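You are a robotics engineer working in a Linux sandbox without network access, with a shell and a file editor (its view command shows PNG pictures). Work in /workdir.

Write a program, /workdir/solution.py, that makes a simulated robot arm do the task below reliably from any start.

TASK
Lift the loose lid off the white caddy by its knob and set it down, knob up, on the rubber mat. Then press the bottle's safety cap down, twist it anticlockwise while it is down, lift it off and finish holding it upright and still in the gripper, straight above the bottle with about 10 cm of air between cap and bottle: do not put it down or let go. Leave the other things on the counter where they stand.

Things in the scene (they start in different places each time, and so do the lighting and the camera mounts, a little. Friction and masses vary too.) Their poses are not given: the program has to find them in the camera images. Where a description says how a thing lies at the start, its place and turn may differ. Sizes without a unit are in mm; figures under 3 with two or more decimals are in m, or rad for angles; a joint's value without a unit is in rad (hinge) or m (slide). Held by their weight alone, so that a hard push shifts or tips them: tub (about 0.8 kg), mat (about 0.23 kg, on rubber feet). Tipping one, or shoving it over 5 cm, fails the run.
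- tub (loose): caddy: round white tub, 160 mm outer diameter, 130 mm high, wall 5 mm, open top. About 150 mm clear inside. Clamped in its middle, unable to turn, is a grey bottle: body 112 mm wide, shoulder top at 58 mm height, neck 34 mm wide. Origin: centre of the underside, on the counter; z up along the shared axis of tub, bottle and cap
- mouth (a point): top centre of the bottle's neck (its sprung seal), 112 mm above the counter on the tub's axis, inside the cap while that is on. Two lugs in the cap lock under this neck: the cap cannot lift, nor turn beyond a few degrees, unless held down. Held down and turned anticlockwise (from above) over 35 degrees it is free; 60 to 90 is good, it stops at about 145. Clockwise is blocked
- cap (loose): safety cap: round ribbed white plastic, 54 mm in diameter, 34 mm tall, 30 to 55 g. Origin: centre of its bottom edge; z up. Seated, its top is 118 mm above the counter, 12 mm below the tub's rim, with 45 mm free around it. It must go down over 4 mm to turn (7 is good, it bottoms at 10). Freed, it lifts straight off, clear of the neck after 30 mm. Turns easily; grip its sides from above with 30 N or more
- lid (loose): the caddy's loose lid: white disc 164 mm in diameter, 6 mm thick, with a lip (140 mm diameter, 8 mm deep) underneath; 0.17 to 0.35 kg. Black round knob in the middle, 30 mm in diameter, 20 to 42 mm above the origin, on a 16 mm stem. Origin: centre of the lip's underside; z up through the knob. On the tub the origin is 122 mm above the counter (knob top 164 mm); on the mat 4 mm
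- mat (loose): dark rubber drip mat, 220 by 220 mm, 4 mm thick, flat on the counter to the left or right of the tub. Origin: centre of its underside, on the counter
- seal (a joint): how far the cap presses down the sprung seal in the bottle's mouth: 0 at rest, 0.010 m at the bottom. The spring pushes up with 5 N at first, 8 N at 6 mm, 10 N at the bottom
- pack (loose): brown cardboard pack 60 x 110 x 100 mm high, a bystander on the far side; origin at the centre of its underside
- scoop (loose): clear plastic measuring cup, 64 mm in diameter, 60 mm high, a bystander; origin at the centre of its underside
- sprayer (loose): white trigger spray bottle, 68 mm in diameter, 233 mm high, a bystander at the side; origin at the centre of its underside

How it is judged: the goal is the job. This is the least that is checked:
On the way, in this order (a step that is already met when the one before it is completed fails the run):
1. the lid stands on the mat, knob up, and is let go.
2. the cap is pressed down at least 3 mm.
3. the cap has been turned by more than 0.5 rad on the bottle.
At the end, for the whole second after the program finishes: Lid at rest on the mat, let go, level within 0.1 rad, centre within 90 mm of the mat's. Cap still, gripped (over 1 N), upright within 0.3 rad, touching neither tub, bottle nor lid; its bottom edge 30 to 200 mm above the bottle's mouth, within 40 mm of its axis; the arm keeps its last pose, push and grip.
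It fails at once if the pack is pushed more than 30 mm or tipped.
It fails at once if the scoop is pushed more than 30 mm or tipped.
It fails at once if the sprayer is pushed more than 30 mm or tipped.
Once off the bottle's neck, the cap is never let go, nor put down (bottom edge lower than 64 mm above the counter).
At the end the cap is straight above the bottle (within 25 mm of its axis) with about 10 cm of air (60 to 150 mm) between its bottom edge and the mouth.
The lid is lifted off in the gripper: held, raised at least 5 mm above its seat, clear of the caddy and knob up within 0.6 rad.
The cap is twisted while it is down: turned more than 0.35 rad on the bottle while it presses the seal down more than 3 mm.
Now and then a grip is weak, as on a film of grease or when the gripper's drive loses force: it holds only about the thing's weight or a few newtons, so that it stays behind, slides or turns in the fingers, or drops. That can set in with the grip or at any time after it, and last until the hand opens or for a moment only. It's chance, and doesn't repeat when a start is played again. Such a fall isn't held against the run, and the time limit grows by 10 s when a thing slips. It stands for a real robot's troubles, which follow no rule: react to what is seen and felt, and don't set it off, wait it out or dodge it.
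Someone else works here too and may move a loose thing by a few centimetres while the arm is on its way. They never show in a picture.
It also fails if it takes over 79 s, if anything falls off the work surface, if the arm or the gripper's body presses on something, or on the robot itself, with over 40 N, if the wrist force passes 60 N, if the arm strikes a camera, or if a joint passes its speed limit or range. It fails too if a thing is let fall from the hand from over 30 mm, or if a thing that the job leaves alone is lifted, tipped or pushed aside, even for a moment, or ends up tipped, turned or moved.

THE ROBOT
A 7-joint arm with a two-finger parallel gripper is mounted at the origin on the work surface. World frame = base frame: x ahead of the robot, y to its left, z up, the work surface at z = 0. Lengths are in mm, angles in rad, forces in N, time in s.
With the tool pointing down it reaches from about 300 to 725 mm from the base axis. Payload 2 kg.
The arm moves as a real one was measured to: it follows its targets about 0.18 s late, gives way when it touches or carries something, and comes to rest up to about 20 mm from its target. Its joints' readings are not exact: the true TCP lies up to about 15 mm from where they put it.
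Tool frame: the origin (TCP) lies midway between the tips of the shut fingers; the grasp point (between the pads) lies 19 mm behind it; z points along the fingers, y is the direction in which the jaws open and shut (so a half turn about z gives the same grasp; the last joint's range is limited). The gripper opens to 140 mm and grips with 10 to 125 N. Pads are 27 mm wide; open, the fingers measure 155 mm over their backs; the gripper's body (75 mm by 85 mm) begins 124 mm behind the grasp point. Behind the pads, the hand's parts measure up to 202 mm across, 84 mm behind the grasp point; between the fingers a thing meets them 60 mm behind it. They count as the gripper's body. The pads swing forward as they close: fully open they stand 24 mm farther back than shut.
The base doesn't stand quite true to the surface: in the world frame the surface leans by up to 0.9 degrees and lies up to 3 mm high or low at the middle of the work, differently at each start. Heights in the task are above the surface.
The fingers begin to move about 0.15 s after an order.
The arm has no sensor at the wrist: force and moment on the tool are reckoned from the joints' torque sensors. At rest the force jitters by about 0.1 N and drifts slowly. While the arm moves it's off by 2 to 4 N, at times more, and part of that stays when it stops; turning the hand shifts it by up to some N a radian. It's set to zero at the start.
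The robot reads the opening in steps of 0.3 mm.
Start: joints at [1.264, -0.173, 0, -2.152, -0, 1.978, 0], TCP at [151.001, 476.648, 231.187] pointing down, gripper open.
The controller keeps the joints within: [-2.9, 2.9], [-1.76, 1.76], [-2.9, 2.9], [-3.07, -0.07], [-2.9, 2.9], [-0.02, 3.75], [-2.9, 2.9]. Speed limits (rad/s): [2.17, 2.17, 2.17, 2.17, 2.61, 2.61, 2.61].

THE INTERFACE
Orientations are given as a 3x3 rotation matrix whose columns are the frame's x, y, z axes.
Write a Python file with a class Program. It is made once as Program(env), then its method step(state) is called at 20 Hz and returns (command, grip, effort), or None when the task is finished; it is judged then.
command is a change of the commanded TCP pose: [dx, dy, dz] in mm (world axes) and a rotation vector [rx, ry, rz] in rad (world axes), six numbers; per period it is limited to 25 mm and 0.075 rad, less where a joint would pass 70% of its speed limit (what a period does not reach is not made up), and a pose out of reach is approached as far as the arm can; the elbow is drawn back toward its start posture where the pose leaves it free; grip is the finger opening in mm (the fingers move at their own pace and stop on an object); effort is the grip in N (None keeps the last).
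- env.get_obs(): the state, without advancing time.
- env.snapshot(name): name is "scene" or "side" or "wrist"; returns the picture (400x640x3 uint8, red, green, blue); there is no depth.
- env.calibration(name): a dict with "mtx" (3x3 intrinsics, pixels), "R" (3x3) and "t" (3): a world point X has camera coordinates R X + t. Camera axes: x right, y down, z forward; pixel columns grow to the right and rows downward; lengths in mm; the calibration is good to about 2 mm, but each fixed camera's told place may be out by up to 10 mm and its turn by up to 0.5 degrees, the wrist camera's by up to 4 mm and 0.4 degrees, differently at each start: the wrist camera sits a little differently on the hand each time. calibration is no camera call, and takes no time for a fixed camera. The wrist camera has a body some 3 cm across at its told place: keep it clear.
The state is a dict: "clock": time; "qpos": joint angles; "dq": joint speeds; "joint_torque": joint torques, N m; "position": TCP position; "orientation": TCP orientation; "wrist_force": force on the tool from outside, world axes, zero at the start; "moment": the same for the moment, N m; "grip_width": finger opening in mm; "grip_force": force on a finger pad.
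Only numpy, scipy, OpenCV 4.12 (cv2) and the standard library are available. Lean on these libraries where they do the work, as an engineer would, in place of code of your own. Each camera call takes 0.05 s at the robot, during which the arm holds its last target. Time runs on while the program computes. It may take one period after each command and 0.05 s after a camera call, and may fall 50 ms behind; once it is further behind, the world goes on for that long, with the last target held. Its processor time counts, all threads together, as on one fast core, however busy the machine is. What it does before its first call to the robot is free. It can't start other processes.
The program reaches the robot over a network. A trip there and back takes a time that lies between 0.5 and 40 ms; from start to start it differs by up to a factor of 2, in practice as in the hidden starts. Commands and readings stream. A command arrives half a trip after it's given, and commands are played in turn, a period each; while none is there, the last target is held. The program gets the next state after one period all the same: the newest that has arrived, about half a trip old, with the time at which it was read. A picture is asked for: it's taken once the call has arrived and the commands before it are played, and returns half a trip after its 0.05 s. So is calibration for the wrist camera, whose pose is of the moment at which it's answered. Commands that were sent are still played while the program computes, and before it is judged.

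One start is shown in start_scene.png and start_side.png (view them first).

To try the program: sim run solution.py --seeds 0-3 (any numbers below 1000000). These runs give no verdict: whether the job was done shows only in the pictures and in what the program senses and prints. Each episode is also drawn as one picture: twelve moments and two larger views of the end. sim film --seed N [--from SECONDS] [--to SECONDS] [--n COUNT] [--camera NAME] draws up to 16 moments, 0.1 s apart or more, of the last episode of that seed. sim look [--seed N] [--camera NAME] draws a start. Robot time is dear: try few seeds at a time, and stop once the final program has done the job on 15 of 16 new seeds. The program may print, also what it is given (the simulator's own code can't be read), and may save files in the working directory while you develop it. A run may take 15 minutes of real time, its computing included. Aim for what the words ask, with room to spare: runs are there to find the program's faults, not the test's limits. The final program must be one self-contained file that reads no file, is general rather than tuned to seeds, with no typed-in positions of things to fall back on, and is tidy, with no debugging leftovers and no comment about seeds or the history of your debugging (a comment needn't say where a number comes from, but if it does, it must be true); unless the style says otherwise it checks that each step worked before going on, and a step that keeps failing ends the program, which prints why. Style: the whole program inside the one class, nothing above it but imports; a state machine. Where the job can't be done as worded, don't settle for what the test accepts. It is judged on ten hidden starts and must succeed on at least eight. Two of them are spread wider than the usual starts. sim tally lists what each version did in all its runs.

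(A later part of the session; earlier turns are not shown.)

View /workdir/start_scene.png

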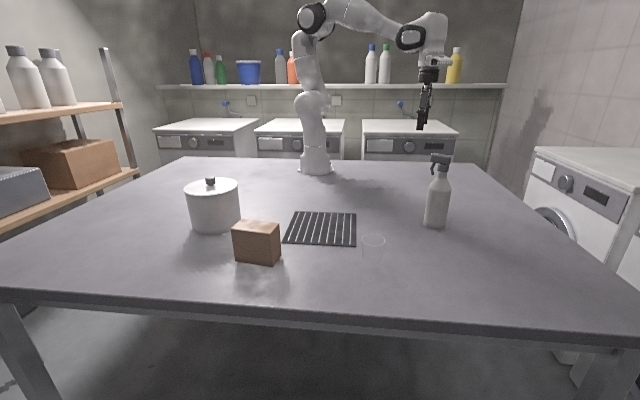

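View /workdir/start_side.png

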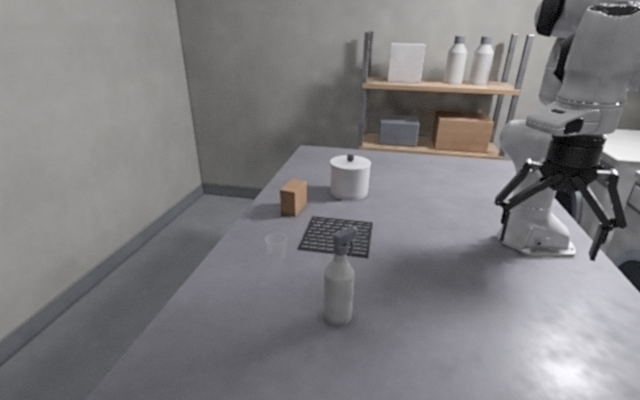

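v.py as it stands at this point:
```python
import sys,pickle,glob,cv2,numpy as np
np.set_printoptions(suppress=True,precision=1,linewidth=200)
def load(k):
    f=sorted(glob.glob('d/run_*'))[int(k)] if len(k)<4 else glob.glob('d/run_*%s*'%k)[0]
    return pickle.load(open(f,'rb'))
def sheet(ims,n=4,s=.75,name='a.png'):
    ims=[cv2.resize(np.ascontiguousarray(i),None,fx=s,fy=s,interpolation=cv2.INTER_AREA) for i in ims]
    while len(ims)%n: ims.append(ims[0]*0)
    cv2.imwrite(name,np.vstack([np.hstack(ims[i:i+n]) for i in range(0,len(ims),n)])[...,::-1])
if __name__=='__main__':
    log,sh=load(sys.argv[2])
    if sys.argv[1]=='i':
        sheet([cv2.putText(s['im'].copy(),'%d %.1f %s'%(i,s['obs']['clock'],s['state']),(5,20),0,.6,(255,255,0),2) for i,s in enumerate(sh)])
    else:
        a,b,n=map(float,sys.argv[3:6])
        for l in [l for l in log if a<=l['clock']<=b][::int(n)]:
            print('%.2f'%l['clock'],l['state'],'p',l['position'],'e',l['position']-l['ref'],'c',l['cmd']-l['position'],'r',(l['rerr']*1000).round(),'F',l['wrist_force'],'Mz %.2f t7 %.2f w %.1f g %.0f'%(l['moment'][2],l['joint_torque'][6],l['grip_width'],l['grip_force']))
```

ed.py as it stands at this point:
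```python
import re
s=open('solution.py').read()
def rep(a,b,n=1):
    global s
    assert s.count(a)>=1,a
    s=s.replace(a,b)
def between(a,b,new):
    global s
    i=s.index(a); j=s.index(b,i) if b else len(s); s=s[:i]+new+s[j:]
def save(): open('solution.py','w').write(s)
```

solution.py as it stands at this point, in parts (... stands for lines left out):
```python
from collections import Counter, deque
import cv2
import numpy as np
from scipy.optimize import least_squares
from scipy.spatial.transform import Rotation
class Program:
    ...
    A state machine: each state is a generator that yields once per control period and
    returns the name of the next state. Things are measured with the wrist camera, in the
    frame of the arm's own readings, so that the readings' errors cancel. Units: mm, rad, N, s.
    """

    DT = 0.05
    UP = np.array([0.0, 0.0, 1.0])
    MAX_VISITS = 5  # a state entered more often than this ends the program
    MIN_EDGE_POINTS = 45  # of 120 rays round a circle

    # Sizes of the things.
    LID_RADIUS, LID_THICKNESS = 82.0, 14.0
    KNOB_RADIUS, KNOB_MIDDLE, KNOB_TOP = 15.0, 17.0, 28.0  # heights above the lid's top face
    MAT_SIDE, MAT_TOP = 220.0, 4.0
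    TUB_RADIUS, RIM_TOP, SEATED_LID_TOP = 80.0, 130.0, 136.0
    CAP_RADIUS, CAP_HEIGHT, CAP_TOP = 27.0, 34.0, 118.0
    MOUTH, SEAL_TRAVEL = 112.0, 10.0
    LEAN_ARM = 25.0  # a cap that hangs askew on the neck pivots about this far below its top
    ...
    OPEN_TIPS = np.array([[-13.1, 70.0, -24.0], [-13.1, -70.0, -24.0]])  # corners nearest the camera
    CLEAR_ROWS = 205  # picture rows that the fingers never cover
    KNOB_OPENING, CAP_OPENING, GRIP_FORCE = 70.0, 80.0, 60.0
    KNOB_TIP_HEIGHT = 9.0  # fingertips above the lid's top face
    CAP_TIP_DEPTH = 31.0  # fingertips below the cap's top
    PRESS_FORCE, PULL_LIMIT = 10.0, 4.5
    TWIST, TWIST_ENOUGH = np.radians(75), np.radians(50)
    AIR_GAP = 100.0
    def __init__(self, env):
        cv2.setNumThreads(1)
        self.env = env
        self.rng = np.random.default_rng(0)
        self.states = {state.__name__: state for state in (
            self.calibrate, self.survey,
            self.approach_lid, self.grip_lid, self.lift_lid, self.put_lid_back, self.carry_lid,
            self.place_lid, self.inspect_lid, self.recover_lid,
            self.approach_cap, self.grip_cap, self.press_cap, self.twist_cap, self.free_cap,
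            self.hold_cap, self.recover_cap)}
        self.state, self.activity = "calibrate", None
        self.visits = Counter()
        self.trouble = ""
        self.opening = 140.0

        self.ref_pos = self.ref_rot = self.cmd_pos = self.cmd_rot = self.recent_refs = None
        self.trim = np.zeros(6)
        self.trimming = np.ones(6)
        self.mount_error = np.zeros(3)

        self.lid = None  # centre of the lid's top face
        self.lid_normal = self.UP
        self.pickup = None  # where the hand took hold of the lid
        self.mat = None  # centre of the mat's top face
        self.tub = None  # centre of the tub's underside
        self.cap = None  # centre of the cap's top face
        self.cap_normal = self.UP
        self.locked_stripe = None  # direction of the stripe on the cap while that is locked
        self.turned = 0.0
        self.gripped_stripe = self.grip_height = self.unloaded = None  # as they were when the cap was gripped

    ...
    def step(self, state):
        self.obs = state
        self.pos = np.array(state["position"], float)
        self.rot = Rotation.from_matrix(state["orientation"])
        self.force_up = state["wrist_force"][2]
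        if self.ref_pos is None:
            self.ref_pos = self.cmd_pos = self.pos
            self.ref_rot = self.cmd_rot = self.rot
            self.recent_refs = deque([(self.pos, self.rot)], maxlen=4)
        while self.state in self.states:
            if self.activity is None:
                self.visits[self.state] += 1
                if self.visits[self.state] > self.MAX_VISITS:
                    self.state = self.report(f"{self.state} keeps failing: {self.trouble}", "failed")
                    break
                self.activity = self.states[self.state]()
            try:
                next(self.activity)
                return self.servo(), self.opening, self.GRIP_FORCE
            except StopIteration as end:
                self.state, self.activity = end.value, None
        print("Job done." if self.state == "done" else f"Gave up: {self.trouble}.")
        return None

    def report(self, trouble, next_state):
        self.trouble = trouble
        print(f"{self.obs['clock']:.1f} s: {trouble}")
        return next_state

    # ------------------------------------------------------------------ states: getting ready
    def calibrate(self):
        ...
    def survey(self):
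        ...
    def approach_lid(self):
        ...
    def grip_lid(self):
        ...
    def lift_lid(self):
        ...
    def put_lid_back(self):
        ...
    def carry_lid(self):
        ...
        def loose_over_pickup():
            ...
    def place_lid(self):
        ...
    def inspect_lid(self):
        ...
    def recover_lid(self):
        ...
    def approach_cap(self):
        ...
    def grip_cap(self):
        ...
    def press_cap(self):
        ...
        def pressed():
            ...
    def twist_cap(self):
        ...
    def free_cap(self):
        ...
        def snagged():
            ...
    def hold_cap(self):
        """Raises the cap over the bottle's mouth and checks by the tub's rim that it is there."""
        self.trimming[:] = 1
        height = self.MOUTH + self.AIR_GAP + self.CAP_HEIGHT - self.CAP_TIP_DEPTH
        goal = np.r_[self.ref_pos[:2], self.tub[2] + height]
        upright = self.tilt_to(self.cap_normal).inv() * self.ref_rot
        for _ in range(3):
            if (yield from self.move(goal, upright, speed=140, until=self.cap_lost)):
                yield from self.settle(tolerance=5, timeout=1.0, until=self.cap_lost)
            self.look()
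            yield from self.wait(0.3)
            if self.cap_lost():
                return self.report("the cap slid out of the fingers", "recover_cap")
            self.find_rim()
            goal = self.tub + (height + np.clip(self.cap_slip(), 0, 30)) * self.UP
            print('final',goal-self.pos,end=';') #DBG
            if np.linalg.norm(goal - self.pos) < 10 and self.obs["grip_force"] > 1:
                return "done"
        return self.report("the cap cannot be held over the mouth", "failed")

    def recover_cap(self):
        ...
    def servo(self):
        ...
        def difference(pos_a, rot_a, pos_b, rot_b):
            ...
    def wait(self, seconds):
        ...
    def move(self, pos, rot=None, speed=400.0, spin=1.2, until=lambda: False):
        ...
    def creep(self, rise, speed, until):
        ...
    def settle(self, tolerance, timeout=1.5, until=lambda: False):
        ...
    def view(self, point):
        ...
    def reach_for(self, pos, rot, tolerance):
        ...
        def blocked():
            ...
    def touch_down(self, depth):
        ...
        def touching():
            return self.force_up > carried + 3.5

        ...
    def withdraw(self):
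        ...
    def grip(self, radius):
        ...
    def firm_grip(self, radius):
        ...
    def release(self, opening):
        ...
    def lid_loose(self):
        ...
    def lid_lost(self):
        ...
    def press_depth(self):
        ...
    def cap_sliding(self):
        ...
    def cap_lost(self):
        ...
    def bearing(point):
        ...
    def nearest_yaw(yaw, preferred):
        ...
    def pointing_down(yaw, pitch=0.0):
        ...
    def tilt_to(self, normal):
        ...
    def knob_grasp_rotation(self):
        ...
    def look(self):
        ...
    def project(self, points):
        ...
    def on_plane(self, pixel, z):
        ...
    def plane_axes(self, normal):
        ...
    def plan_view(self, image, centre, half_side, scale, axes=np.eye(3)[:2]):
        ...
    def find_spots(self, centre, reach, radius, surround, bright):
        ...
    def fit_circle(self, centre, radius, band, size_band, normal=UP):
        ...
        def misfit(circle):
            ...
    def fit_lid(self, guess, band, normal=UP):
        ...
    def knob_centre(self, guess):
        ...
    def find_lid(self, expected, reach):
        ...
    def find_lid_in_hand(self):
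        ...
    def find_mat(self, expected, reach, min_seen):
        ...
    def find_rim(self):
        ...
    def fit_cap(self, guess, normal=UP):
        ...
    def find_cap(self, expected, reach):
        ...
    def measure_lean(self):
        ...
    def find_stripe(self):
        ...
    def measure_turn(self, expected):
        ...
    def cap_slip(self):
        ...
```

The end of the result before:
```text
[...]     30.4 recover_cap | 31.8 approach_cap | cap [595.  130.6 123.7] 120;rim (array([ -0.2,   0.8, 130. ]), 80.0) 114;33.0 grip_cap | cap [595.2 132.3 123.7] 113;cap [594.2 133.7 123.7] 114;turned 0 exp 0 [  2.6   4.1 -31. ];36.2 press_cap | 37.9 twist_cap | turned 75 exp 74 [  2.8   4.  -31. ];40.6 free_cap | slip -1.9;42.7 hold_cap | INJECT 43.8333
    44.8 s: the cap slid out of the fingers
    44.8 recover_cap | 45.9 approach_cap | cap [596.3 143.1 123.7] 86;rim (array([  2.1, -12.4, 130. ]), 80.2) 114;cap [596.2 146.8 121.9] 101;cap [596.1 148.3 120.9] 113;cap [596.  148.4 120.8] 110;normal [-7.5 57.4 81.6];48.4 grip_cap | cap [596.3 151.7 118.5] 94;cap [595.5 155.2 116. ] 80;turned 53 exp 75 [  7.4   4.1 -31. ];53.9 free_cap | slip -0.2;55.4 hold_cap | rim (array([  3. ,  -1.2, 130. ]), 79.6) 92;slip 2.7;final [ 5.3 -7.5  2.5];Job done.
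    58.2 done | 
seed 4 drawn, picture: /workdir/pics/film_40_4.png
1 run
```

```bash
cd /workdir; python3 -c "
import cv2,numpy as np
cv2.imwrite('a.png',np.vstack([cv2.imread('pics/film_%s.png'%n)[675:] for n in ('39_10','38_11','40_4')]))"
```

View /workdir/a.png

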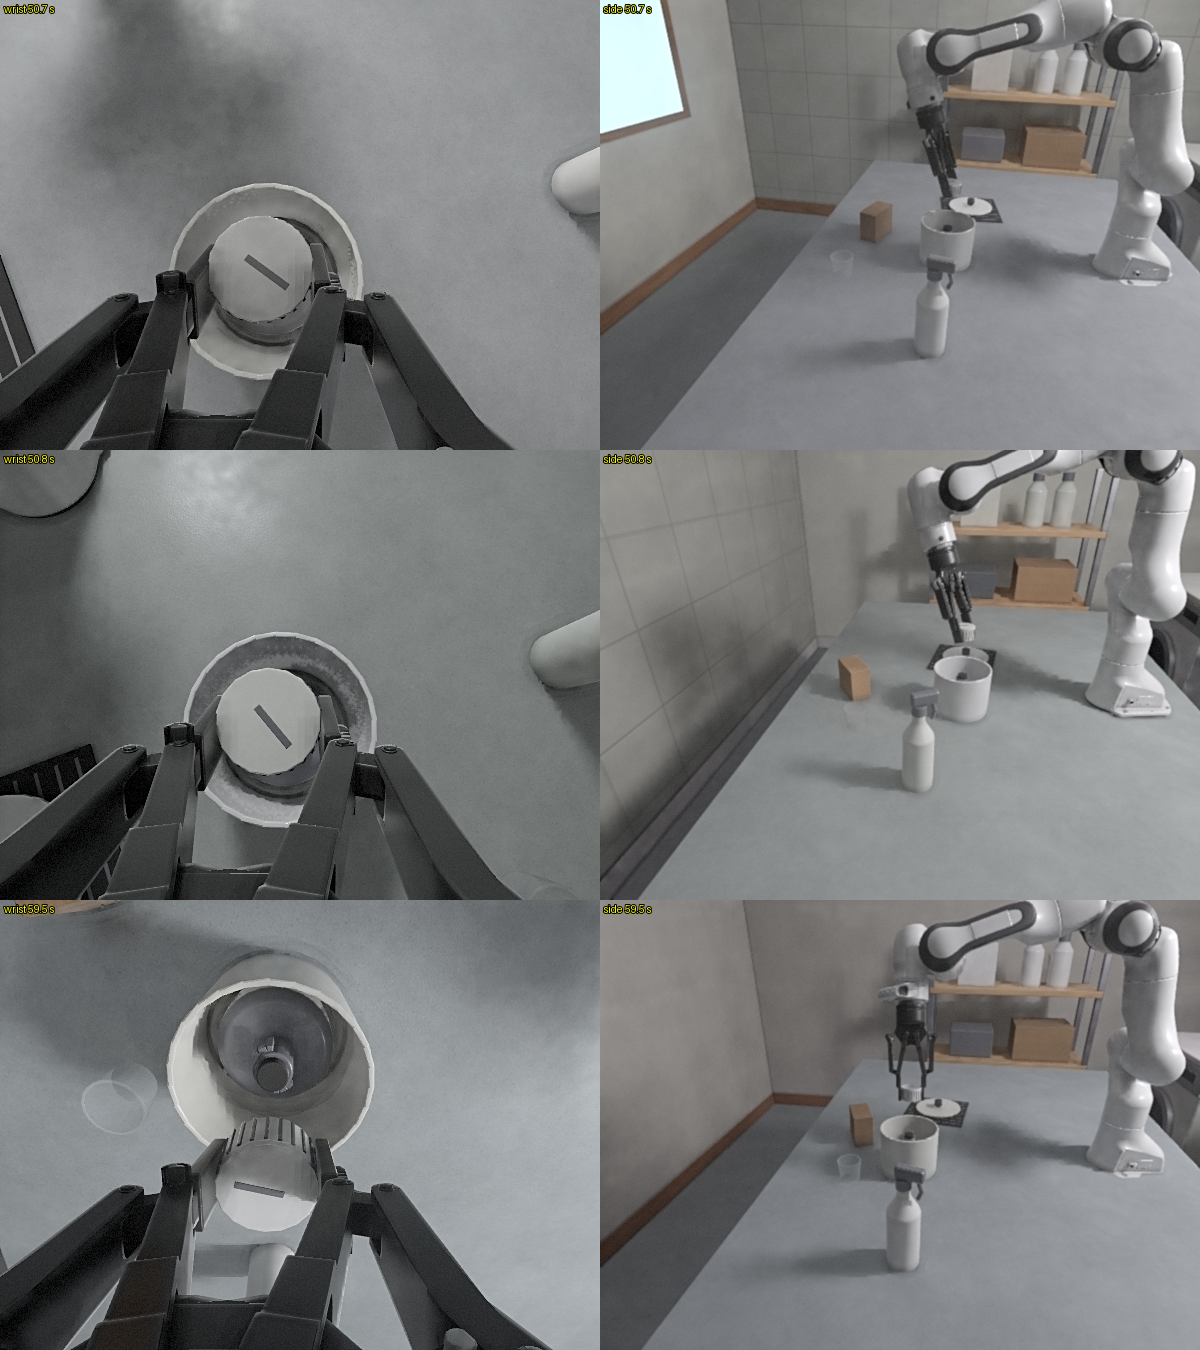

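```bash
cd /workdir; python3 - <<'E'
from v import *
import itertools
for f in sorted(glob.glob('old/run_*')+glob.glob('d/run_*'))[4:]:
    log,sh=pickle.load(open(f,'rb')); out=[]
    for n,g in itertools.groupby(log,lambda l:l['state']):
        g=list(g); F=np.array([l['wrist_force'][2] for l in g]); z=np.array([l['position'][2] for l in g])
        if n in('grip_lid','grip_cap'):
            m=np.array([l['op']>0 for l in g]); out.append('%s %.1f'%(n[5:],np.ptp(F[m])))
        if n=='place_lid':
            m=np.array([l['op']==0 for l in g]); zz=z[m]; FF=F[m]; k=(zz>zz[-1]+1.5)&(zz<zz[-1]+30)
            out.append('place ptp %.1f peak %.1f stall %d'%(np.ptp(FF[k]),FF.max()-FF[k].mean(),(abs(zz-zz[-1])<.5).sum()))
        if n=='free_cap': out.append('pull %.1f'%(F.min()-u))
        if n=='grip_cap': u=F[m][-1]
        if n=='twist_cap': out.append('depth %.1f..%.1f'%(z0-z.max(),z0-z.min()))
        if n=='press_cap': z0=z[0]
    print(f[-9:-4],' | '.join(out))
E
```

```text
80761 lid 3.2 | place ptp 1.0 peak 1.7 stall 1 | cap 3.7 | depth 10.2..10.4 | pull -2.2 | cap 3.2 | pull -3.2
16049 lid 2.7 | place ptp 1.7 peak 2.0 stall 1 | cap 4.3 | cap 3.1 | depth 10.5..10.6 | pull -1.6 | cap 3.6 | pull -2.4
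72535 
22205 lid 3.2 | place ptp 3.6 peak 1.5 stall 1 | cap 3.1 | depth 10.4..10.8 | pull -0.8
22206 lid 2.9 | place ptp 2.6 peak 1.4 stall 1 | cap 3.9 | depth 10.1..10.4 | pull -0.7
22276 lid 3.3 | lid 3.4 | lid 2.3 | lid 4.5
22349 lid 3.1 | lid 3.0 | place ptp 1.6 peak 2.7 stall 2 | cap 3.8 | depth 10.5..10.9 | pull -2.3
52617 
52638 lid 2.7 | place ptp 2.0 peak 2.7 stall 3 | cap 3.2 | depth 10.3..10.3 | pull -1.5
52644 
52662 lid 2.7 | place ptp 1.3 peak 1.8 stall 1 | cap 3.6 | cap 4.0 | depth 10.3..10.4 | pull -2.9
41370 lid 2.8 | place ptp 1.6 peak 1.8 stall 1 | cap 4.0 | cap 3.7 | depth 10.4..10.5 | pull -1.2
41444 lid 2.5 | place ptp 1.0 peak 2.8 stall 2 | cap 3.1 | depth 10.4..10.4 | pull -2.9
41461 lid 2.7 | place ptp 1.6 peak 2.0 stall 1 | cap 4.2 | depth 10.3..10.5 | pull -1.2
41468 lid 2.6 | place ptp 2.1 peak 2.6 stall 2 | cap 3.5 | cap 2.7 | depth 10.4..10.5 | pull -2.3
67546 lid 3.5 | place ptp 2.4 peak 2.8 stall 1 | cap 3.5 | depth 10.3..10.5 | pull -3.1
68538 lid 3.7 | place ptp 2.3 peak 3.2 stall 2 | cap 3.3 | depth 10.4..10.4 | pull -1.3
65183 lid 2.7 | lid 3.1 | place ptp 1.7 peak 2.4 stall 1 | cap 3.2 | depth 8.7..10.4 | pull -1.3
95725 lid 3.7
47976 lid 3.5 | place ptp 2.5 peak 2.8 stall 1 | cap 3.0 | depth 10.2..10.5 | pull -1.8 | cap 3.6 | cap 3.7 | pull -2.2
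48002 lid 3.8 | lid 3.0 | place ptp 1.8 peak 2.5 stall 1 | cap 2.5 | depth 10.3..10.4 | pull -3.1 | cap 4.5 | pull -2.5
48013 lid 2.6 | lid 3.0 | place ptp 1.3 peak 1.3 stall 1 | cap 3.0 | depth 10.3..10.4 | pull -2.8
```

```bash
cd /workdir; python3 - <<'E'
from ed import *
rep("""        self.force_up = state["wrist_force"][2]
""","""        self.recent_forces.append(state["wrist_force"][2])
        self.force_up = np.median(self.recent_forces)
""")
rep("        self.trim = np.zeros(6)\n        self.trimming = np.ones(6)\n","        self.recent_forces = deque(maxlen=3)\n        self.trim = np.zeros(6)\n        self.trimming = np.ones(6)  # per axis of the command: 1 while the trim may change\n")
rep("10.0, 4.5","10.0, 5.5")
rep("carried + 3.5","carried + 4")
rep("MAX_VISITS = 5","MAX_VISITS = 6")
rep("""                    self.state = self.report(f"{self.state} keeps failing: {self.trouble}", "failed")
""","""                    self.trouble = f"{self.state} was tried {self.MAX_VISITS} times; last, {self.trouble}"
                    self.state = "failed"
""")
rep("def report(self, trouble, next_state):","def report(self, trouble, next_state=None):")
rep('", None)','")')
rep("""        print("Job done." if self.state == "done" else f"Gave up: {self.trouble}.")""","""        print("Lid on the mat, cap held above the bottle." if self.state == "done" else f"Gave up: {self.trouble}.")""")
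save()
E
cp solution.py solution_dbg.txt; sed -i '/#DBG/d' solution.py; cat solution.py; awk 'length>120' solution.py
```

```text
from collections import Counter, deque

import cv2
import numpy as np
from scipy.optimize import least_squares
from scipy.spatial.transform import Rotation


class Program:
    """Moves the caddy's lid to the mat, then takes the safety cap off the bottle and holds it.

    A state machine: each state is a generator that yields once per control period and
    returns the name of the next state. Things are measured with the wrist camera, in the
    frame of the arm's own readings, so that the readings' errors cancel. Units: mm, rad, N, s.
    """

    DT = 0.05
    UP = np.array([0.0, 0.0, 1.0])
    MAX_VISITS = 6  # a state entered more often than this ends the program
    MIN_EDGE_POINTS = 45  # of 120 rays round a circle

    # Sizes of the things.
    LID_RADIUS, LID_THICKNESS = 82.0, 14.0
    KNOB_RADIUS, KNOB_MIDDLE, KNOB_TOP = 15.0, 17.0, 28.0  # heights above the lid's top face
    MAT_SIDE, MAT_TOP = 220.0, 4.0
    TUB_RADIUS, RIM_TOP, SEATED_LID_TOP = 80.0, 130.0, 136.0
    CAP_RADIUS, CAP_HEIGHT, CAP_TOP = 27.0, 34.0, 118.0
    MOUTH, SEAL_TRAVEL = 112.0, 10.0
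    LEAN_ARM = 25.0  # a cap that hangs askew on the neck pivots about this far below its top

    # The hand and how it is used.
    OPEN_TIPS = np.array([[-13.1, 70.0, -24.0], [-13.1, -70.0, -24.0]])  # corners nearest the camera
    CLEAR_ROWS = 205  # picture rows that the fingers never cover
    KNOB_OPENING, CAP_OPENING, GRIP_FORCE = 70.0, 80.0, 60.0
    KNOB_TIP_HEIGHT = 9.0  # fingertips above the lid's top face
    CAP_TIP_DEPTH = 31.0  # fingertips below the cap's top
    PRESS_FORCE, PULL_LIMIT = 10.0, 5.5
    TWIST, TWIST_ENOUGH = np.radians(75), np.radians(50)
    AIR_GAP = 100.0

    def __init__(self, env):
        cv2.setNumThreads(1)
        self.env = env
        self.rng = np.random.default_rng(0)
        self.states = {state.__name__: state for state in (
            self.calibrate, self.survey,
            self.approach_lid, self.grip_lid, self.lift_lid, self.put_lid_back, self.carry_lid,
            self.place_lid, self.inspect_lid, self.recover_lid,
            self.approach_cap, self.grip_cap, self.press_cap, self.twist_cap, self.free_cap,
            self.hold_cap, self.recover_cap)}
        self.state, self.activity = "calibrate", None
        self.visits = Counter()
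        self.trouble = ""
        self.opening = 140.0

        self.ref_pos = self.ref_rot = self.cmd_pos = self.cmd_rot = self.recent_refs = None
        self.recent_forces = deque(maxlen=3)
        self.trim = np.zeros(6)
        self.trimming = np.ones(6)  # per axis of the command: 1 while the trim may change
        self.mount_error = np.zeros(3)

        self.lid = None  # centre of the lid's top face
        self.lid_normal = self.UP
        self.pickup = None  # where the hand took hold of the lid
        self.mat = None  # centre of the mat's top face
        self.tub = None  # centre of the tub's underside
        self.cap = None  # centre of the cap's top face
        self.cap_normal = self.UP
        self.locked_stripe = None  # direction of the stripe on the cap while that is locked
        self.turned = 0.0
        self.gripped_stripe = self.grip_height = self.unloaded = None  # as they were when the cap was gripped

    # ------------------------------------------------------------------ state machine

    def step(self, state):
        self.obs = state
        self.pos = np.array(state["position"], float)
        self.rot = Rotation.from_matrix(state["orientation"])
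        self.recent_forces.append(state["wrist_force"][2])
        self.force_up = np.median(self.recent_forces)
        if self.ref_pos is None:
            self.ref_pos = self.cmd_pos = self.pos
            self.ref_rot = self.cmd_rot = self.rot
            self.recent_refs = deque([(self.pos, self.rot)], maxlen=4)
        while self.state in self.states:
            if self.activity is None:
                self.visits[self.state] += 1
                if self.visits[self.state] > self.MAX_VISITS:
                    self.trouble = f"{self.state} was tried {self.MAX_VISITS} times; last, {self.trouble}"
                    self.state = "failed"
                    break
                self.activity = self.states[self.state]()
            try:
                next(self.activity)
                return self.servo(), self.opening, self.GRIP_FORCE
            except StopIteration as end:
                self.state, self.activity = end.value, None
        print("Lid on the mat, cap held above the bottle." if self.state == "done" else f"Gave up: {self.trouble}.")
        return None

    def report(self, trouble, next_state=None):
        self.trouble = trouble
        print(f"{self.obs['clock']:.1f} s: {trouble}")
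        return next_state

    # ------------------------------------------------------------------ states: getting ready

    def calibrate(self):
        """Corrects the wrist camera's told place so that it sees the fingertips where they are."""
        self.look()
        rows, targets = [], []
        for tip, inward in zip(self.pos + self.rot.apply(self.OPEN_TIPS), (1, -1)):
            u, v = np.round(self.project(tip)).astype(int) - 16
            patch = cv2.GaussianBlur(self.gray[v:v + 33, u:u + 33], (0, 0), 0.7).astype(np.uint8)
            ys, xs = np.nonzero(cv2.threshold(patch, 0, 1, cv2.THRESH_BINARY_INV | cv2.THRESH_OTSU)[1])
            i = np.argmax(inward * xs - ys)
            corner = cv2.cornerSubPix(self.gray, np.float32([[[u + xs[i], v + ys[i]]]]),
                                      (4, 4), (-1, -1), (3, 20, 0.01))[0, 0]
            x, y, _ = np.linalg.solve(self.mtx, np.r_[corner, 1.0])
            rows.append(np.array([[1, 0, -x], [0, 1, -y]]))
            targets.append(-rows[-1] @ self.cam_rot @ (tip - self.eye))
        error = np.linalg.lstsq(np.vstack(rows), np.hstack(targets), rcond=None)[0]
        if np.linalg.norm(error) < 8:
            self.mount_error = error
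        else:
            self.report("fingertips not recognised, using the camera's told place")
        yield from self.move(self.pos + [50, -50, 130])
        return "survey"

    def survey(self):
        """Looks over the arm's workspace from high up until both lid and mat have been seen."""
        for bearing, reach, pitch in ((0, 520, 0.25), (-0.45, 520, 0.25), (0.45, 520, 0.25), (0, 520, 0.05)):
            rot = self.pointing_down(bearing, pitch)
            yield from self.move([reach * np.cos(bearing), reach * np.sin(bearing), 440], rot, speed=500, spin=1.2)
            yield from self.settle(tolerance=20)
            self.look()
            middle = (320, self.CLEAR_ROWS / 2)
            if self.lid is None and self.find_lid(self.on_plane(middle, self.SEATED_LID_TOP), reach=450):
                self.tub = self.lid - self.SEATED_LID_TOP * self.UP
            if self.mat is None:
                self.find_mat(self.on_plane(middle, self.MAT_TOP), reach=480, min_seen=0.5)
            if self.lid is not None and self.mat is not None:
                return "approach_lid"
        return self.report(f"the {'lid' if self.lid is None else 'mat'} is nowhere to be seen", "failed")

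    # ------------------------------------------------------------------ states: the lid

    def approach_lid(self):
        """Measures the lid from above, with the fingers out of the camera's way."""
        self.opening = self.KNOB_OPENING
        expected = self.lid
        yield from self.view(np.r_[expected[:2], max(expected[2] + 90, self.tub[2] + 190)])
        if not self.find_lid(expected, reach=120):
            return self.report("the lid is not where it was seen", "recover_lid")
        if np.linalg.norm((self.lid - expected)[:2]) > 35:
            return self.report("the lid has been moved", "approach_lid")
        if self.visits["lift_lid"] == 0:
            self.tub = self.lid - self.SEATED_LID_TOP * self.UP
            self.mat[2] = self.tub[2] + self.MAT_TOP
        return "grip_lid"

    def grip_lid(self):
        """Steps down onto the knob, measuring it again at each step, and shuts the fingers."""
        rot = self.knob_grasp_rotation()
        normal = self.lid_normal
        for height, tolerance in ((self.KNOB_TOP + 18, 5.0), (self.KNOB_TIP_HEIGHT, 2.5)):
            if not (yield from self.reach_for(self.lid + height * normal, rot, tolerance)):
                yield from self.withdraw()
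                return self.report("the fingers met something on the way to the knob", "approach_lid")
            self.look()
            seen = self.fit_lid(self.lid, 14, normal)
            if seen is None or np.linalg.norm(seen - self.lid) > 9:
                yield from self.withdraw()
                return self.report("the knob is not between the fingers", "approach_lid")
            self.lid = seen
        if not (yield from self.grip(self.KNOB_RADIUS)):
            return self.report("no firm grip on the knob", "recover_lid")
        return "lift_lid"

    def lift_lid(self):
        """Raises the lid clear of the tub's rim and makes sure that it came along, firmly held."""
        self.trimming[:] = 1
        self.pickup = self.ref_pos
        lid_top = max(self.tub[2] + self.RIM_TOP + self.LID_THICKNESS + 35, self.lid[2] + 40)
        level = self.pointing_down(self.bearing(self.ref_rot.apply([1, 0, 0])))
        if (yield from self.move(np.r_[self.pickup[:2], lid_top + self.KNOB_TIP_HEIGHT], level, speed=200,
                                 until=self.lid_loose)):
            yield from self.settle(tolerance=10, until=self.lid_loose)
            self.look()
            self.find_lid_in_hand()
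        if self.lid_loose() or self.pos[2] - self.lid[2] > self.KNOB_TIP_HEIGHT + 8:
            return self.report("the lid is slipping in the fingers", "put_lid_back")
        return "carry_lid"

    def put_lid_back(self):
        """Lowers a loosely held lid to where it was picked up, for a new grip."""
        yield from self.move(np.r_[self.pickup[:2], min(self.pos[2], self.pickup[2] + 20)], until=self.lid_lost)
        yield from self.touch_down(40)
        return "recover_lid"

    def carry_lid(self):
        """Takes the lid to just above the mat's centre, looking for the mat again on the way down."""
        def loose_over_pickup():
            return self.lid_loose() and np.linalg.norm((self.ref_pos - self.pickup)[:2]) < 50

        rot = self.pointing_down(self.bearing(self.mat))
        for height in (self.ref_pos[2], self.mat[2] + 90):
            arrived = yield from self.move(np.r_[self.mat[:2], height], rot, speed=330,
                                           until=lambda: self.lid_lost() or loose_over_pickup())
            if self.lid_lost():
                return self.report("the lid fell on the way to the mat", "recover_lid")
            if not arrived:
                return self.report("the grip on the lid has weakened", "put_lid_back")
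        yield from self.settle(tolerance=12)
        self.look()
        self.find_lid_in_hand()
        if not self.find_mat(self.mat, reach=90, min_seen=0.05):
            self.report("the mat is hidden, going by where it was last seen")
        return "place_lid"

    def place_lid(self):
        """Lowers the lid until the mat is felt, and lets go."""
        hang = self.pos - self.lid
        self.lid = self.mat + self.LID_THICKNESS * self.UP
        yield from self.move(self.lid + hang + 20 * self.UP, until=self.lid_lost)
        touched = yield from self.touch_down(70)
        if self.lid_lost():
            return self.report("the lid slid out just above the mat", "recover_lid")
        if not touched:
            return self.report("the mat was not felt under the lid", "failed")
        yield from self.release(self.KNOB_OPENING)
        yield from self.withdraw()
        return "inspect_lid"

    def inspect_lid(self):
        """Checks from above that the lid stands wholly on the mat."""
        yield from self.view(np.r_[self.lid[:2], self.tub[2] + 200])
        if not self.find_lid(self.lid, reach=120):
            return self.report("the lid is not where it was left", "recover_lid")
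        self.find_mat(self.mat, reach=90, min_seen=0.1)
        offset = self.lid - self.mat
        if np.linalg.norm(offset[:2]) > 40 or offset[2] > self.LID_THICKNESS + 20:
            return self.report("the lid is not standing well on the mat", "grip_lid")
        return "approach_cap"

    def recover_lid(self):
        """Opens the hand and searches for the lid, at any height from the counter to the rim."""
        yield from self.release(self.KNOB_OPENING)
        last_held = self.pos
        yield from self.withdraw()
        between = (self.tub + self.mat) / 2
        for spot, height in ((last_held, 280), (between, 400), (self.mat, 400), (self.tub, 400)):
            yield from self.view(np.r_[spot[:2], height])
            for z in (self.SEATED_LID_TOP, self.LID_THICKNESS, 75):
                if self.find_lid(np.r_[spot[:2], self.tub[2] + z], reach=350):
                    return "inspect_lid" if np.linalg.norm(self.lid - self.mat) < 60 else "approach_lid"
        return self.report("the lid is not lying knob up anywhere in sight", "failed")

    # ------------------------------------------------------------------ states: the cap

    def approach_cap(self):
        """Measures the cap from above, with the fingers out of the camera's way."""
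        self.opening = self.CAP_OPENING
        expected = self.tub + self.CAP_TOP * self.UP
        yield from self.view(expected + 85 * self.UP)
        if not self.find_cap(expected, reach=90):
            return self.report("the cap is not to be seen on the bottle", "approach_cap")
        self.tub = self.cap - self.CAP_TOP * self.UP
        if np.linalg.norm(self.cap - expected) > 35:
            return self.report("the tub has been moved", "approach_cap")
        self.find_rim()
        self.measure_lean()
        return "grip_cap"

    def grip_cap(self):
        """Steps down around the cap, measuring it again at each step, and shuts the fingers.

        A cap that has fallen askew is gripped across its lean, with the hand tilted half as far.
        """
        yaw, normal = self.bearing(self.cap), self.cap_normal
        if normal[2] < 1:
            yaw = self.nearest_yaw(self.bearing(normal), yaw)
        tilt = self.tilt_to(normal) ** 0.5
        for height, tolerance in ((25, 5.0), (-self.CAP_TIP_DEPTH, 2.5)):
            middle = self.cap - self.CAP_HEIGHT / 2 * normal
            goal = middle + (self.CAP_HEIGHT / 2 + height) * tilt.apply(self.UP)
            if not (yield from self.reach_for(goal, tilt * self.pointing_down(yaw), tolerance)):
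                yield from self.withdraw()
                return self.report("the fingers met something on the way to the cap", "approach_cap")
            self.look()
            seen = self.fit_cap(self.cap, normal)
            if seen is None or np.linalg.norm(seen - self.cap) > 8:
                yield from self.withdraw()
                return self.report("the cap is not between the fingers", "approach_cap")
< truncated lines 295-444 >
...bearing = self.bearing(point)
        goal = point + 35 * np.array([np.cos(bearing), np.sin(bearing), 0])
        yield from self.move(goal, self.pointing_down(bearing))
        yield from self.settle(tolerance=15)
        self.look()

    def reach_for(self, pos, rot, tolerance):
        """Moves carefully to a pose; False if the hand met something."""
        free = self.force_up

        def blocked():
            return self.force_up > free + 6

        if (yield from self.move(pos, rot, speed=150, until=blocked)):
            yield from self.settle(tolerance, until=blocked)
        if blocked():
            self.ref_pos = self.pos
        return not blocked()

    def touch_down(self, depth):
        """Lowers the held lid until something carries it; False if nothing did."""
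        yield from self.settle(tolerance=8, timeout=0.5, until=self.lid_lost)
        self.trimming[2] = 0
        carried = self.force_up

        def touching():
            return self.force_up > carried + 4

        yield from self.creep(-depth, speed=30, until=lambda: touching() or self.lid_lost())
        self.ref_pos = np.r_[self.ref_pos[:2], self.pos[2]]
        return touching()

    def withdraw(self):
        """Rises straight up until the fingertips are above the caddy."""
        self.trimming[:] = 1
        yield from self.move(np.r_[self.ref_pos[:2], max(self.ref_pos[2] + 35, self.tub[2] + 165)])

    def grip(self, radius):
        """Shuts the fingers, with the trim at rest; True if they hold something of this radius."""
        self.trimming[:] = 0
        self.opening = 0.0
        yield from self.wait(0.6)
        self.ref_pos = self.pos
        return self.firm_grip(radius)

    def firm_grip(self, radius):
        return abs(self.obs["grip_width"] - 2 * radius) < 7 and self.obs["grip_force"] > self.GRIP_FORCE / 2

    def release(self, opening):
        self.trimming[:] = 0
        self.opening = opening
        for _ in range(30):
            yield
            if self.obs["grip_width"] > opening - 3:
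                return

    def lid_loose(self):
        return not self.firm_grip(self.KNOB_RADIUS)

    def lid_lost(self):
        return self.obs["grip_width"] < 2 * self.KNOB_RADIUS - 10

    def press_depth(self):
        return self.grip_height - self.pos[2]

    def cap_sliding(self):
        return not self.firm_grip(self.CAP_RADIUS) or self.press_depth() > self.SEAL_TRAVEL + 4

    def cap_lost(self):
        return self.obs["grip_width"] < 2 * self.CAP_RADIUS - 12

    @staticmethod
    def bearing(point):
        return np.arctan2(point[1], point[0])

    @staticmethod
    def nearest_yaw(yaw, preferred):
        """Of the two yaws that give the same grasp, the one nearer to `preferred`."""
        return preferred + (yaw - preferred + np.pi / 2) % np.pi - np.pi / 2

    @staticmethod
    def pointing_down(yaw, pitch=0.0):
        return Rotation.from_euler("ZYX", [yaw, -pitch, np.pi])

    def tilt_to(self, normal):
        return Rotation.align_vectors([normal], [self.UP])[0]

    def knob_grasp_rotation(self):
        """Square to the lid; for a lid that lies beside the tub, with the hand's flat side to the tub."""
        yaw = self.bearing(self.lid)
        offset = self.lid - self.tub
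        if offset[2] < self.RIM_TOP - 20 and np.linalg.norm(offset[:2]) < 210:
            yaw = self.nearest_yaw(self.bearing(offset), yaw)
        return self.tilt_to(self.lid_normal) * self.pointing_down(yaw)

    # ------------------------------------------------------------------ camera geometry

    def look(self):
        self.gray = cv2.cvtColor(self.env.snapshot("wrist"), cv2.COLOR_RGB2GRAY).astype(np.float32)
        calibration = self.env.calibration("wrist")
        self.mtx, self.cam_rot = np.array(calibration["mtx"]), np.array(calibration["R"])
        self.eye = -self.cam_rot.T @ (calibration["t"] + self.mount_error)

    def project(self, points):
        pixels = (points - self.eye) @ (self.mtx @ self.cam_rot).T
        return pixels[..., :2] / pixels[..., 2:]

    def on_plane(self, pixel, z):
        ray = np.linalg.solve(self.mtx @ self.cam_rot, np.r_[pixel, 1.0])
        return self.eye + ray * (z - self.eye[2]) / ray[2]

    def plane_axes(self, normal):
        return self.tilt_to(normal).as_matrix().T[:2]

    def plan_view(self, image, centre, half_side, scale, axes=np.eye(3)[:2]):
        """The image laid flat on a plane about `centre`, and a map from its (row, column) to the world."""
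        n = int(half_side / scale)
        corner = centre - n * scale * axes.sum(axis=0)
        homography = self.mtx @ self.cam_rot @ np.c_[scale * axes.T, corner - self.eye]
        view = cv2.warpPerspective(image, homography, (2 * n + 1, 2 * n + 1),
                                   flags=cv2.INTER_LINEAR | cv2.WARP_INVERSE_MAP)
        return view, lambda row, column: corner + scale * (column * axes[0] + row * axes[1])

    # ------------------------------------------------------------------ finding things

    def find_spots(self, centre, reach, radius, surround, bright):
        """Up to three level discs near `centre` that stand out from a ring around them, best first."""
        scale = radius / 6
        view, to_world = self.plan_view(self.gray, centre, reach + surround, scale)
        inside = cv2.GaussianBlur(view, (0, 0), 2.5)
        smooth = cv2.GaussianBlur(view, (0, 0), 0.8)
        angles = np.arange(12) * np.pi / 6
        shifts = np.round(surround / scale * np.c_[np.cos(angles), np.sin(angles)]).astype(int)
        ring = np.sort([np.roll(smooth, shift, (0, 1)) for shift in shifts], axis=0)
        contrast = inside - ring[8] if bright else (ring[1] + ring[3]) / 2 - inside
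        in_picture = cv2.erode(view, np.ones((2 * shifts.max(),) * 2, np.uint8), borderValue=0) > 0
        peaks = np.argwhere(in_picture & (contrast > 10) & (contrast == cv2.dilate(contrast, np.ones((13, 13)))))
        return [to_world(*peak) for peak in sorted(peaks, key=lambda peak: -contrast[tuple(peak)])[:3]]

    def fit_circle(self, centre, radius, band, size_band, normal=UP):
        """Fits the edge of a bright disc that lies within `band` of the given circle, by RANSAC and least squares.

        Returns its centre on the given plane and its apparent radius there, or None.
        """
        axes = self.plane_axes(normal)
        angles = np.linspace(0, 2 * np.pi, 120, endpoint=False)
        grid = np.c_[np.cos(angles), np.sin(angles)][:, None] * np.arange(radius - band, radius + band, 0.25)[:, None]
        pixels = self.project(centre + grid @ axes).astype(np.float32)
        polar = cv2.remap(self.gray, pixels, None, cv2.INTER_LINEAR, borderMode=cv2.BORDER_REPLICATE)
        edge = -np.gradient(cv2.GaussianBlur(polar, (0, 0), 2.5, sigmaY=0.3), axis=1)
        peaks = (edge == cv2.dilate(edge, np.ones((1, 13)))) & (edge > 0.7)
        peaks[:, [0, -1]] = False
        points, weights = grid[peaks], np.minimum(edge[peaks], 3.0)
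        if len(points) < self.MIN_EDGE_POINTS:
            return None

        trios = points[self.rng.choice(len(points), size=(1000, 3), p=weights / weights.sum())]
        system = np.concatenate([2 * trios, np.ones((len(trios), 3, 1))], axis=2) + 1e-6 * np.eye(3)
        x, y, c = np.linalg.solve(system, (trios ** 2).sum(axis=2, keepdims=True))[..., 0].T
        circles = np.c_[x, y, np.sqrt(np.abs(c + x * x + y * y))]
        circles = circles[(np.hypot(x, y) < band) & (np.abs(circles[:, 2] - radius) < size_band)]
        if len(circles) == 0:
            return None

        def misfit(circle):
            return np.linalg.norm(points - circle[..., None, :2], axis=-1) - circle[..., 2:]

        best = circles[np.argmax(np.exp(-misfit(circles) ** 2) @ weights)]
        points = points[np.abs(misfit(best)) < 1.3]
        if len(points) < self.MIN_EDGE_POINTS:
            return None
        fit = least_squares(misfit, best, loss="soft_l1", f_scale=0.3).x
        return centre + fit[:2] @ axes, fit[2]

    def fit_lid(self, guess, band, normal=UP):
        """The centre of the lid's top face, its distance taken from its apparent size, or None."""
        circle = self.fit_circle(guess, self.LID_RADIUS, band, band, normal)
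        return None if circle is None else self.eye + (circle[0] - self.eye) * self.LID_RADIUS / circle[1]

    def knob_centre(self, guess):
        """Moves `guess`, at its height, to the centroid of the dark patch around it."""
        view, to_world = self.plan_view(self.gray, guess, 25, 0.5)
        level = 0.72 * np.median(view[35:66, 35:66]) + 0.28 * np.percentile(view, 85)
        _, _, stats, centroids = cv2.connectedComponentsWithStats(np.uint8(view <= level))
        column, row = centroids[1 + np.argmax(stats[1:, cv2.CC_STAT_AREA])]
        return to_world(row, column)

    def find_lid(self, expected, reach):
        """Finds a dark knob within the lid's outline.

        Once lifted, the lid may have fallen askew: the knob's offset from the centre gives the tilt.
        """
        for knob in self.find_spots(expected + self.KNOB_MIDDLE * self.UP, reach, self.KNOB_RADIUS, 29, bright=False):
            knob = self.knob_centre(knob)
            centre, normal = knob - self.KNOB_MIDDLE * self.UP, self.UP
            for band in (24, 14, 8):
                centre = self.fit_lid(centre, band, normal)
                if centre is None:
                    break
                knob = self.on_plane(self.project(knob), centre[2] + self.KNOB_MIDDLE * normal[2])
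                axis = (knob - centre) / np.linalg.norm(knob - centre)
                normal = axis if self.visits["lift_lid"] and axis[2] < np.cos(0.2) else self.UP
            if centre is not None and axis[2] > np.cos(0.7):
                self.lid, self.lid_normal = centre, normal
                return True
        return False

    def find_lid_in_hand(self):
        """Measures how the lid hangs in the fingers; if that fails, takes it to hang as it was gripped."""
        as_gripped = self.pos - self.KNOB_TIP_HEIGHT * self.UP
        seen = self.fit_lid(as_gripped, 14)
        self.lid = as_gripped if seen is None else seen

    def find_mat(self, expected, reach, min_seen):
        """Finds the dark square that best fits the part of the picture that fingers and lid leave free."""
        free = np.zeros_like(self.gray)
        free[:self.CLEAR_ROWS] = 1
        if self.lid is not None:
            angles = np.linspace(0, 2 * np.pi, 36)
            outline = self.lid + (self.LID_RADIUS + 4) * np.c_[np.cos(angles), np.sin(angles), 0 * angles]
            cv2.fillPoly(free, [np.int32(self.project(outline))], 0)
        rib = int(12 * self.mtx[0, 0] / (self.eye[2] - expected[2])) | 1
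        ribless = cv2.morphologyEx(self.gray, cv2.MORPH_OPEN, np.ones((rib, rib), np.uint8))
        darkness = free * np.clip(10 * (0.7 - ribless / float(np.median(ribless[free > 0]))), -1, 1)

        scale = 4.0
        side = round(self.MAT_SIDE / scale)
        candidates = []
        for angle in np.radians(np.arange(0, 90, 5)):
            axes = Rotation.from_rotvec(angle * self.UP).as_matrix().T[:2]
            view, to_world = self.plan_view(darkness, expected, reach + self.MAT_SIDE / 2, scale, axes)
            inner, outer = (cv2.boxFilter(view, -1, (n, n), normalize=False, borderType=cv2.BORDER_CONSTANT)
                            for n in (side, side + 8))
            _, score, _, (column, row) = cv2.minMaxLoc(2 * inner - outer)
            candidates.append((score, inner[row, column] / side ** 2, tuple(to_world(row, column))))
        _, seen, centre = max(candidates)
        if seen < min_seen:
            return False
        self.mat = np.array(centre)
        return True

    def find_rim(self):
        """Updates the tub's axis from the outer edge of its rim, if that can be made out."""
        circle = self.fit_circle(self.tub + self.RIM_TOP * self.UP, self.TUB_RADIUS, 16, 2.5)
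        if circle is not None:
            self.tub = circle[0] - self.RIM_TOP * self.UP

    def fit_cap(self, guess, normal=UP):
        """The centre of the cap's white top, in the given plane through `guess`, or None."""
        circle = self.fit_circle(guess, self.CAP_RADIUS, 11, 1.2, normal)
        return None if circle is None else circle[0]

    def find_cap(self, expected, reach):
        for spot in self.find_spots(expected, reach, self.CAP_RADIUS, 36, bright=True):
            seen = self.fit_cap(spot)
            if seen is not None:
                self.cap = seen
                return True
        return False

    def measure_lean(self):
        """Gets the cap's tilt from how far its top lies off the tub's axis."""
        self.cap_normal = self.UP
        for _ in range(3):
            axis = np.r_[(self.cap - self.tub)[:2], self.LEAN_ARM]
            if np.linalg.norm(axis[:2]) < 5:
                return
            self.cap_normal = axis / np.linalg.norm(axis)
            seen = self.fit_cap(self.cap, self.cap_normal)
            self.cap = self.cap if seen is None else seen

    def find_stripe(self):
        """The dark stripe on the gripped cap: its place in the tool frame and its compass direction, or None."""
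        up = self.rot.apply(-self.UP)
        view, to_world = self.plan_view(self.gray, self.pos + self.CAP_TIP_DEPTH * up, 30, 0.5, self.plane_axes(up))
        dark = cv2.morphologyEx(view, cv2.MORPH_BLACKHAT, cv2.getStructuringElement(cv2.MORPH_ELLIPSE, (15, 15)))
        dark *= cv2.circle(np.zeros_like(view), (60, 60), 44, 1, -1)
        _, labels, stats, _ = cv2.connectedComponentsWithStats(np.uint8(dark > max(8, 0.4 * dark.max())))
        if len(stats) < 2:
            return None
        m = cv2.moments(np.uint8(labels == 1 + np.argmax(stats[1:, cv2.CC_STAT_AREA])))
        stretch = complex(m["mu20"] - m["mu02"], 2 * m["mu11"])
        if m["m00"] < 150 or abs(stretch) < 0.85 * (m["mu20"] + m["mu02"]):
            return None
        centre = to_world(m["m01"] / m["m00"], m["m10"] / m["m00"])
        return self.rot.inv().apply(centre - self.pos), np.angle(stretch) / 2

    def measure_turn(self, expected):
        """Updates how far the cap has turned since it was locked: by its stripe, or else as expected."""
        stripe = self.find_stripe()
        self.turned = expected
        if stripe is not None:
            if self.locked_stripe is None:
                self.locked_stripe = stripe[1] - expected
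            self.turned = (stripe[1] - self.locked_stripe + 0.4) % np.pi - 0.4

    def cap_slip(self):
        """How far the cap has sunk in the fingers: the camera, off to one side, sees its stripe shift."""
        stripe = self.find_stripe()
        if stripe is None or self.gripped_stripe is None:
            return 0.0
        sight = self.gripped_stripe[0] - self.rot.inv().apply(self.eye - self.pos)
        return (self.gripped_stripe[0][0] - stripe[0][0]) * sight[2] / sight[0]
```

```bash
cd /workdir; python3 - <<'E'
from ed import *
rep("view, to_world = self.plan_view(self.gray, centre, reach + surround, scale)","view, to_world = self.plan_view(self.gray + 1, centre, reach + surround, scale)  # 0 outside the picture")
rep('''by the tub's rim that it is there."""
        self.trimming[:] = 1
''','''by the tub's rim that it is there."""
''')
rep("""        for _ in range(3):
            if (yield from self.move(goal, upright""","""        for _ in range(3):
            self.trimming[:] = 1
            if (yield from self.move(goal, upright""")
rep("""            self.look()
            yield from self.wait(0.3)
""","""            self.trimming[:] = 0
            yield from self.wait(0.3)
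            self.look()
            yield
""")
save()
E
sed -n '/^            self.cap = seen/,/def servo/p' solution.py | head -110; sim run solution.py --seeds 100-107
```

```text
            self.cap = seen
        self.unloaded = self.force_up
        gripped = yield from self.grip(self.CAP_RADIUS)
        self.grip_height = self.pos[2]
        if not gripped:
            return self.report("no firm grip on the cap", "recover_cap")
        self.look()
        self.gripped_stripe = self.find_stripe()
        self.measure_turn(self.turned)
        return "free_cap" if self.visits["hold_cap"] or self.turned >= self.TWIST_ENOUGH else "press_cap"

    def press_cap(self):
        """Pushes the cap down against the seal's spring."""
        def pressed():
            push = self.force_up - self.unloaded
            return push > 2 * self.PRESS_FORCE or (push > self.PRESS_FORCE and self.press_depth() > 6)

        yield from self.creep(-60, speed=25, until=lambda: pressed() or self.cap_sliding())
        yield from self.wait(0.2)
        if self.cap_sliding():
            return self.report("the fingers slip on the cap", "recover_cap")
        if self.press_depth() < 5:
            return self.report("the cap does not go down", "recover_cap")
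        return "twist_cap"

    def twist_cap(self):
        """Turns the pressed cap anticlockwise and reads from its stripe how far it really went."""
        before = self.rot
        twist = Rotation.from_rotvec((self.TWIST - self.turned) * self.UP)
        resting_trim = self.trim.copy()
        self.trimming[:] = 1, 1, 0, 1, 1, 0
        yield from self.move(self.ref_pos, twist * self.ref_rot, spin=1.0, until=self.cap_sliding)
        self.trim, self.trimming[:] = resting_trim, 0
        yield from self.wait(0.25)
        self.look()
        self.measure_turn(self.turned + (self.rot * before.inv()).as_rotvec()[2])
        if self.cap_sliding() or self.turned < self.TWIST_ENOUGH:
            return self.report(f"the fingers slipped, the cap has turned {np.degrees(self.turned):.0f} degrees",
                               "recover_cap")
        return "free_cap"

    def free_cap(self):
        """Eases the cap up the neck, feeling whether the lugs still hold and seeing whether it follows."""
        def snagged():
            return self.force_up < self.unloaded - self.PULL_LIMIT

        yield from self.move(np.r_[self.ref_pos[:2], self.grip_height])
        yield from self.creep(45, speed=20, until=lambda: snagged() or self.pos[2] > self.grip_height + 9)
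        if self.pos[2] <= self.grip_height + 9:
            self.locked_stripe, self.turned = None, np.radians(15)
            return self.report("the cap is caught on the neck", "recover_cap")
        yield from self.wait(0.25)
        self.look()
        if not self.firm_grip(self.CAP_RADIUS) or self.cap_slip() > 7:
            return self.report("the cap does not follow the fingers", "recover_cap")
        return "hold_cap"

    def hold_cap(self):
        """Raises the cap over the bottle's mouth and checks by the tub's rim that it is there."""
        height = self.MOUTH + self.AIR_GAP + self.CAP_HEIGHT - self.CAP_TIP_DEPTH
        goal = np.r_[self.ref_pos[:2], self.tub[2] + height]
        upright = self.tilt_to(self.cap_normal).inv() * self.ref_rot
        for _ in range(3):
            self.trimming[:] = 1
            if (yield from self.move(goal, upright, speed=140, until=self.cap_lost)):
                yield from self.settle(tolerance=5, timeout=1.0, until=self.cap_lost)
            self.trimming[:] = 0
            yield from self.wait(0.3)
            self.look()
            yield
            if self.cap_lost():
                return self.report("the cap slid out of the fingers", "recover_cap")
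            self.find_rim()
            goal = self.tub + (height + np.clip(self.cap_slip(), 0, 30)) * self.UP
            if np.linalg.norm(goal - self.pos) < 10 and self.obs["grip_force"] > 1:
                return "done"
        return self.report("the cap cannot be held over the mouth", "failed")

    def recover_cap(self):
        """Takes the load off the fingers, opens them and backs out of the tub for a new grip."""
        if not self.cap_lost():
            yield from self.move(np.r_[self.ref_pos[:2], min(self.pos[2] + 5, self.grip_height)])
            yield from self.wait(0.2)
        yield from self.release(self.CAP_OPENING)
        yield from self.withdraw()
        return "approach_cap"

    # ------------------------------------------------------------------ motion

    def servo(self):
seed 100: ran (37.08 s, 0.05 s of it while the program computed)
  peaks (forces smoothed over 0.04 s; joint_speed as a share of its limit): {'wrist_N': 14.4, 'joint_speed': 0.37}
  printed:
    Lid on the mat, cap held above the bottle.
seed 101: ran (38.09 s, 0.06 s of it while the program computed)
  peaks (forces smoothed over 0.04 s; joint_speed as a share of its limit): {'wrist_N': 18.32, 'joint_speed': 0.37}
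  printed:
    Lid on the mat, cap held above the bottle.
seed 102: ran (37.83 s, 0.05 s of it while the program computed)
  peaks (forces smoothed over 0.04 s; joint_speed as a share of its limit): {'wrist_N': 16.79, 'joint_speed': 0.38}; upsets: ['mat was moved 26 mm at 13.1 s']
  printed:
    Lid on the mat, cap held above the bottle.
seed 103: ran (57.98 s, 0.05 s of it while the program computed)
  peaks (forces smoothed over 0.04 s; joint_speed as a share of its limit): {'wrist_N': 14.57, 'joint_speed': 0.43}; upsets: ['mat was moved 18 mm at 16.1 s']
  printed:
    32.6 s: the fingers slip on the cap
    40.6 s: no firm grip on the cap
    Lid on the mat, cap held above the bottle.
seed 104: ran (39.35 s, 0.07 s of it while the program computed)
  peaks (forces smoothed over 0.04 s; joint_speed as a share of its limit): {'wrist_N': 14.82, 'joint_speed': 0.39}
  printed:
    Lid on the mat, cap held above the bottle.
seed 105: ran (41.04 s, 0.06 s of it while the program computed)
  peaks (forces smoothed over 0.04 s; joint_speed as a share of its limit): {'wrist_N': 14.92, 'joint_speed': 0.36}; upsets: ['mat was moved 29 mm at 15.6 s']
  printed:
    Lid on the mat, cap held above the bottle.
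seed 106: ran (38.18 s, 0.06 s of it while the program computed)
  peaks (forces smoothed over 0.04 s; joint_speed as a share of its limit): {'wrist_N': 15.45, 'joint_speed': 0.37}
  printed:
    Lid on the mat, cap held above the bottle.
seed 107: ran (38.48 s, 0.06 s of it while the program computed)
  peaks (forces smoothed over 0.04 s; joint_speed as a share of its limit): {'wrist_N': 14.28, 'joint_speed': 0.37}
  printed:
    Lid on the mat, cap held above the bottle.
seed 100 drawn, picture: /workdir/pics/film_48_100.png
seed 101 drawn, picture: /workdir/pics/film_48_101.png
seed 102 drawn, picture: /workdir/pics/film_48_102.png
seed 103 drawn, picture: /workdir/pics/film_48_103.png
seed 104 drawn, picture: /workdir/pics/film_48_104.png
seed 105 drawn, picture: /workdir/pics/film_48_105.png
seed 106 drawn, picture: /workdir/pics/film_48_106.png
seed 107 drawn, picture: /workdir/pics/film_48_107.png
8 run
```

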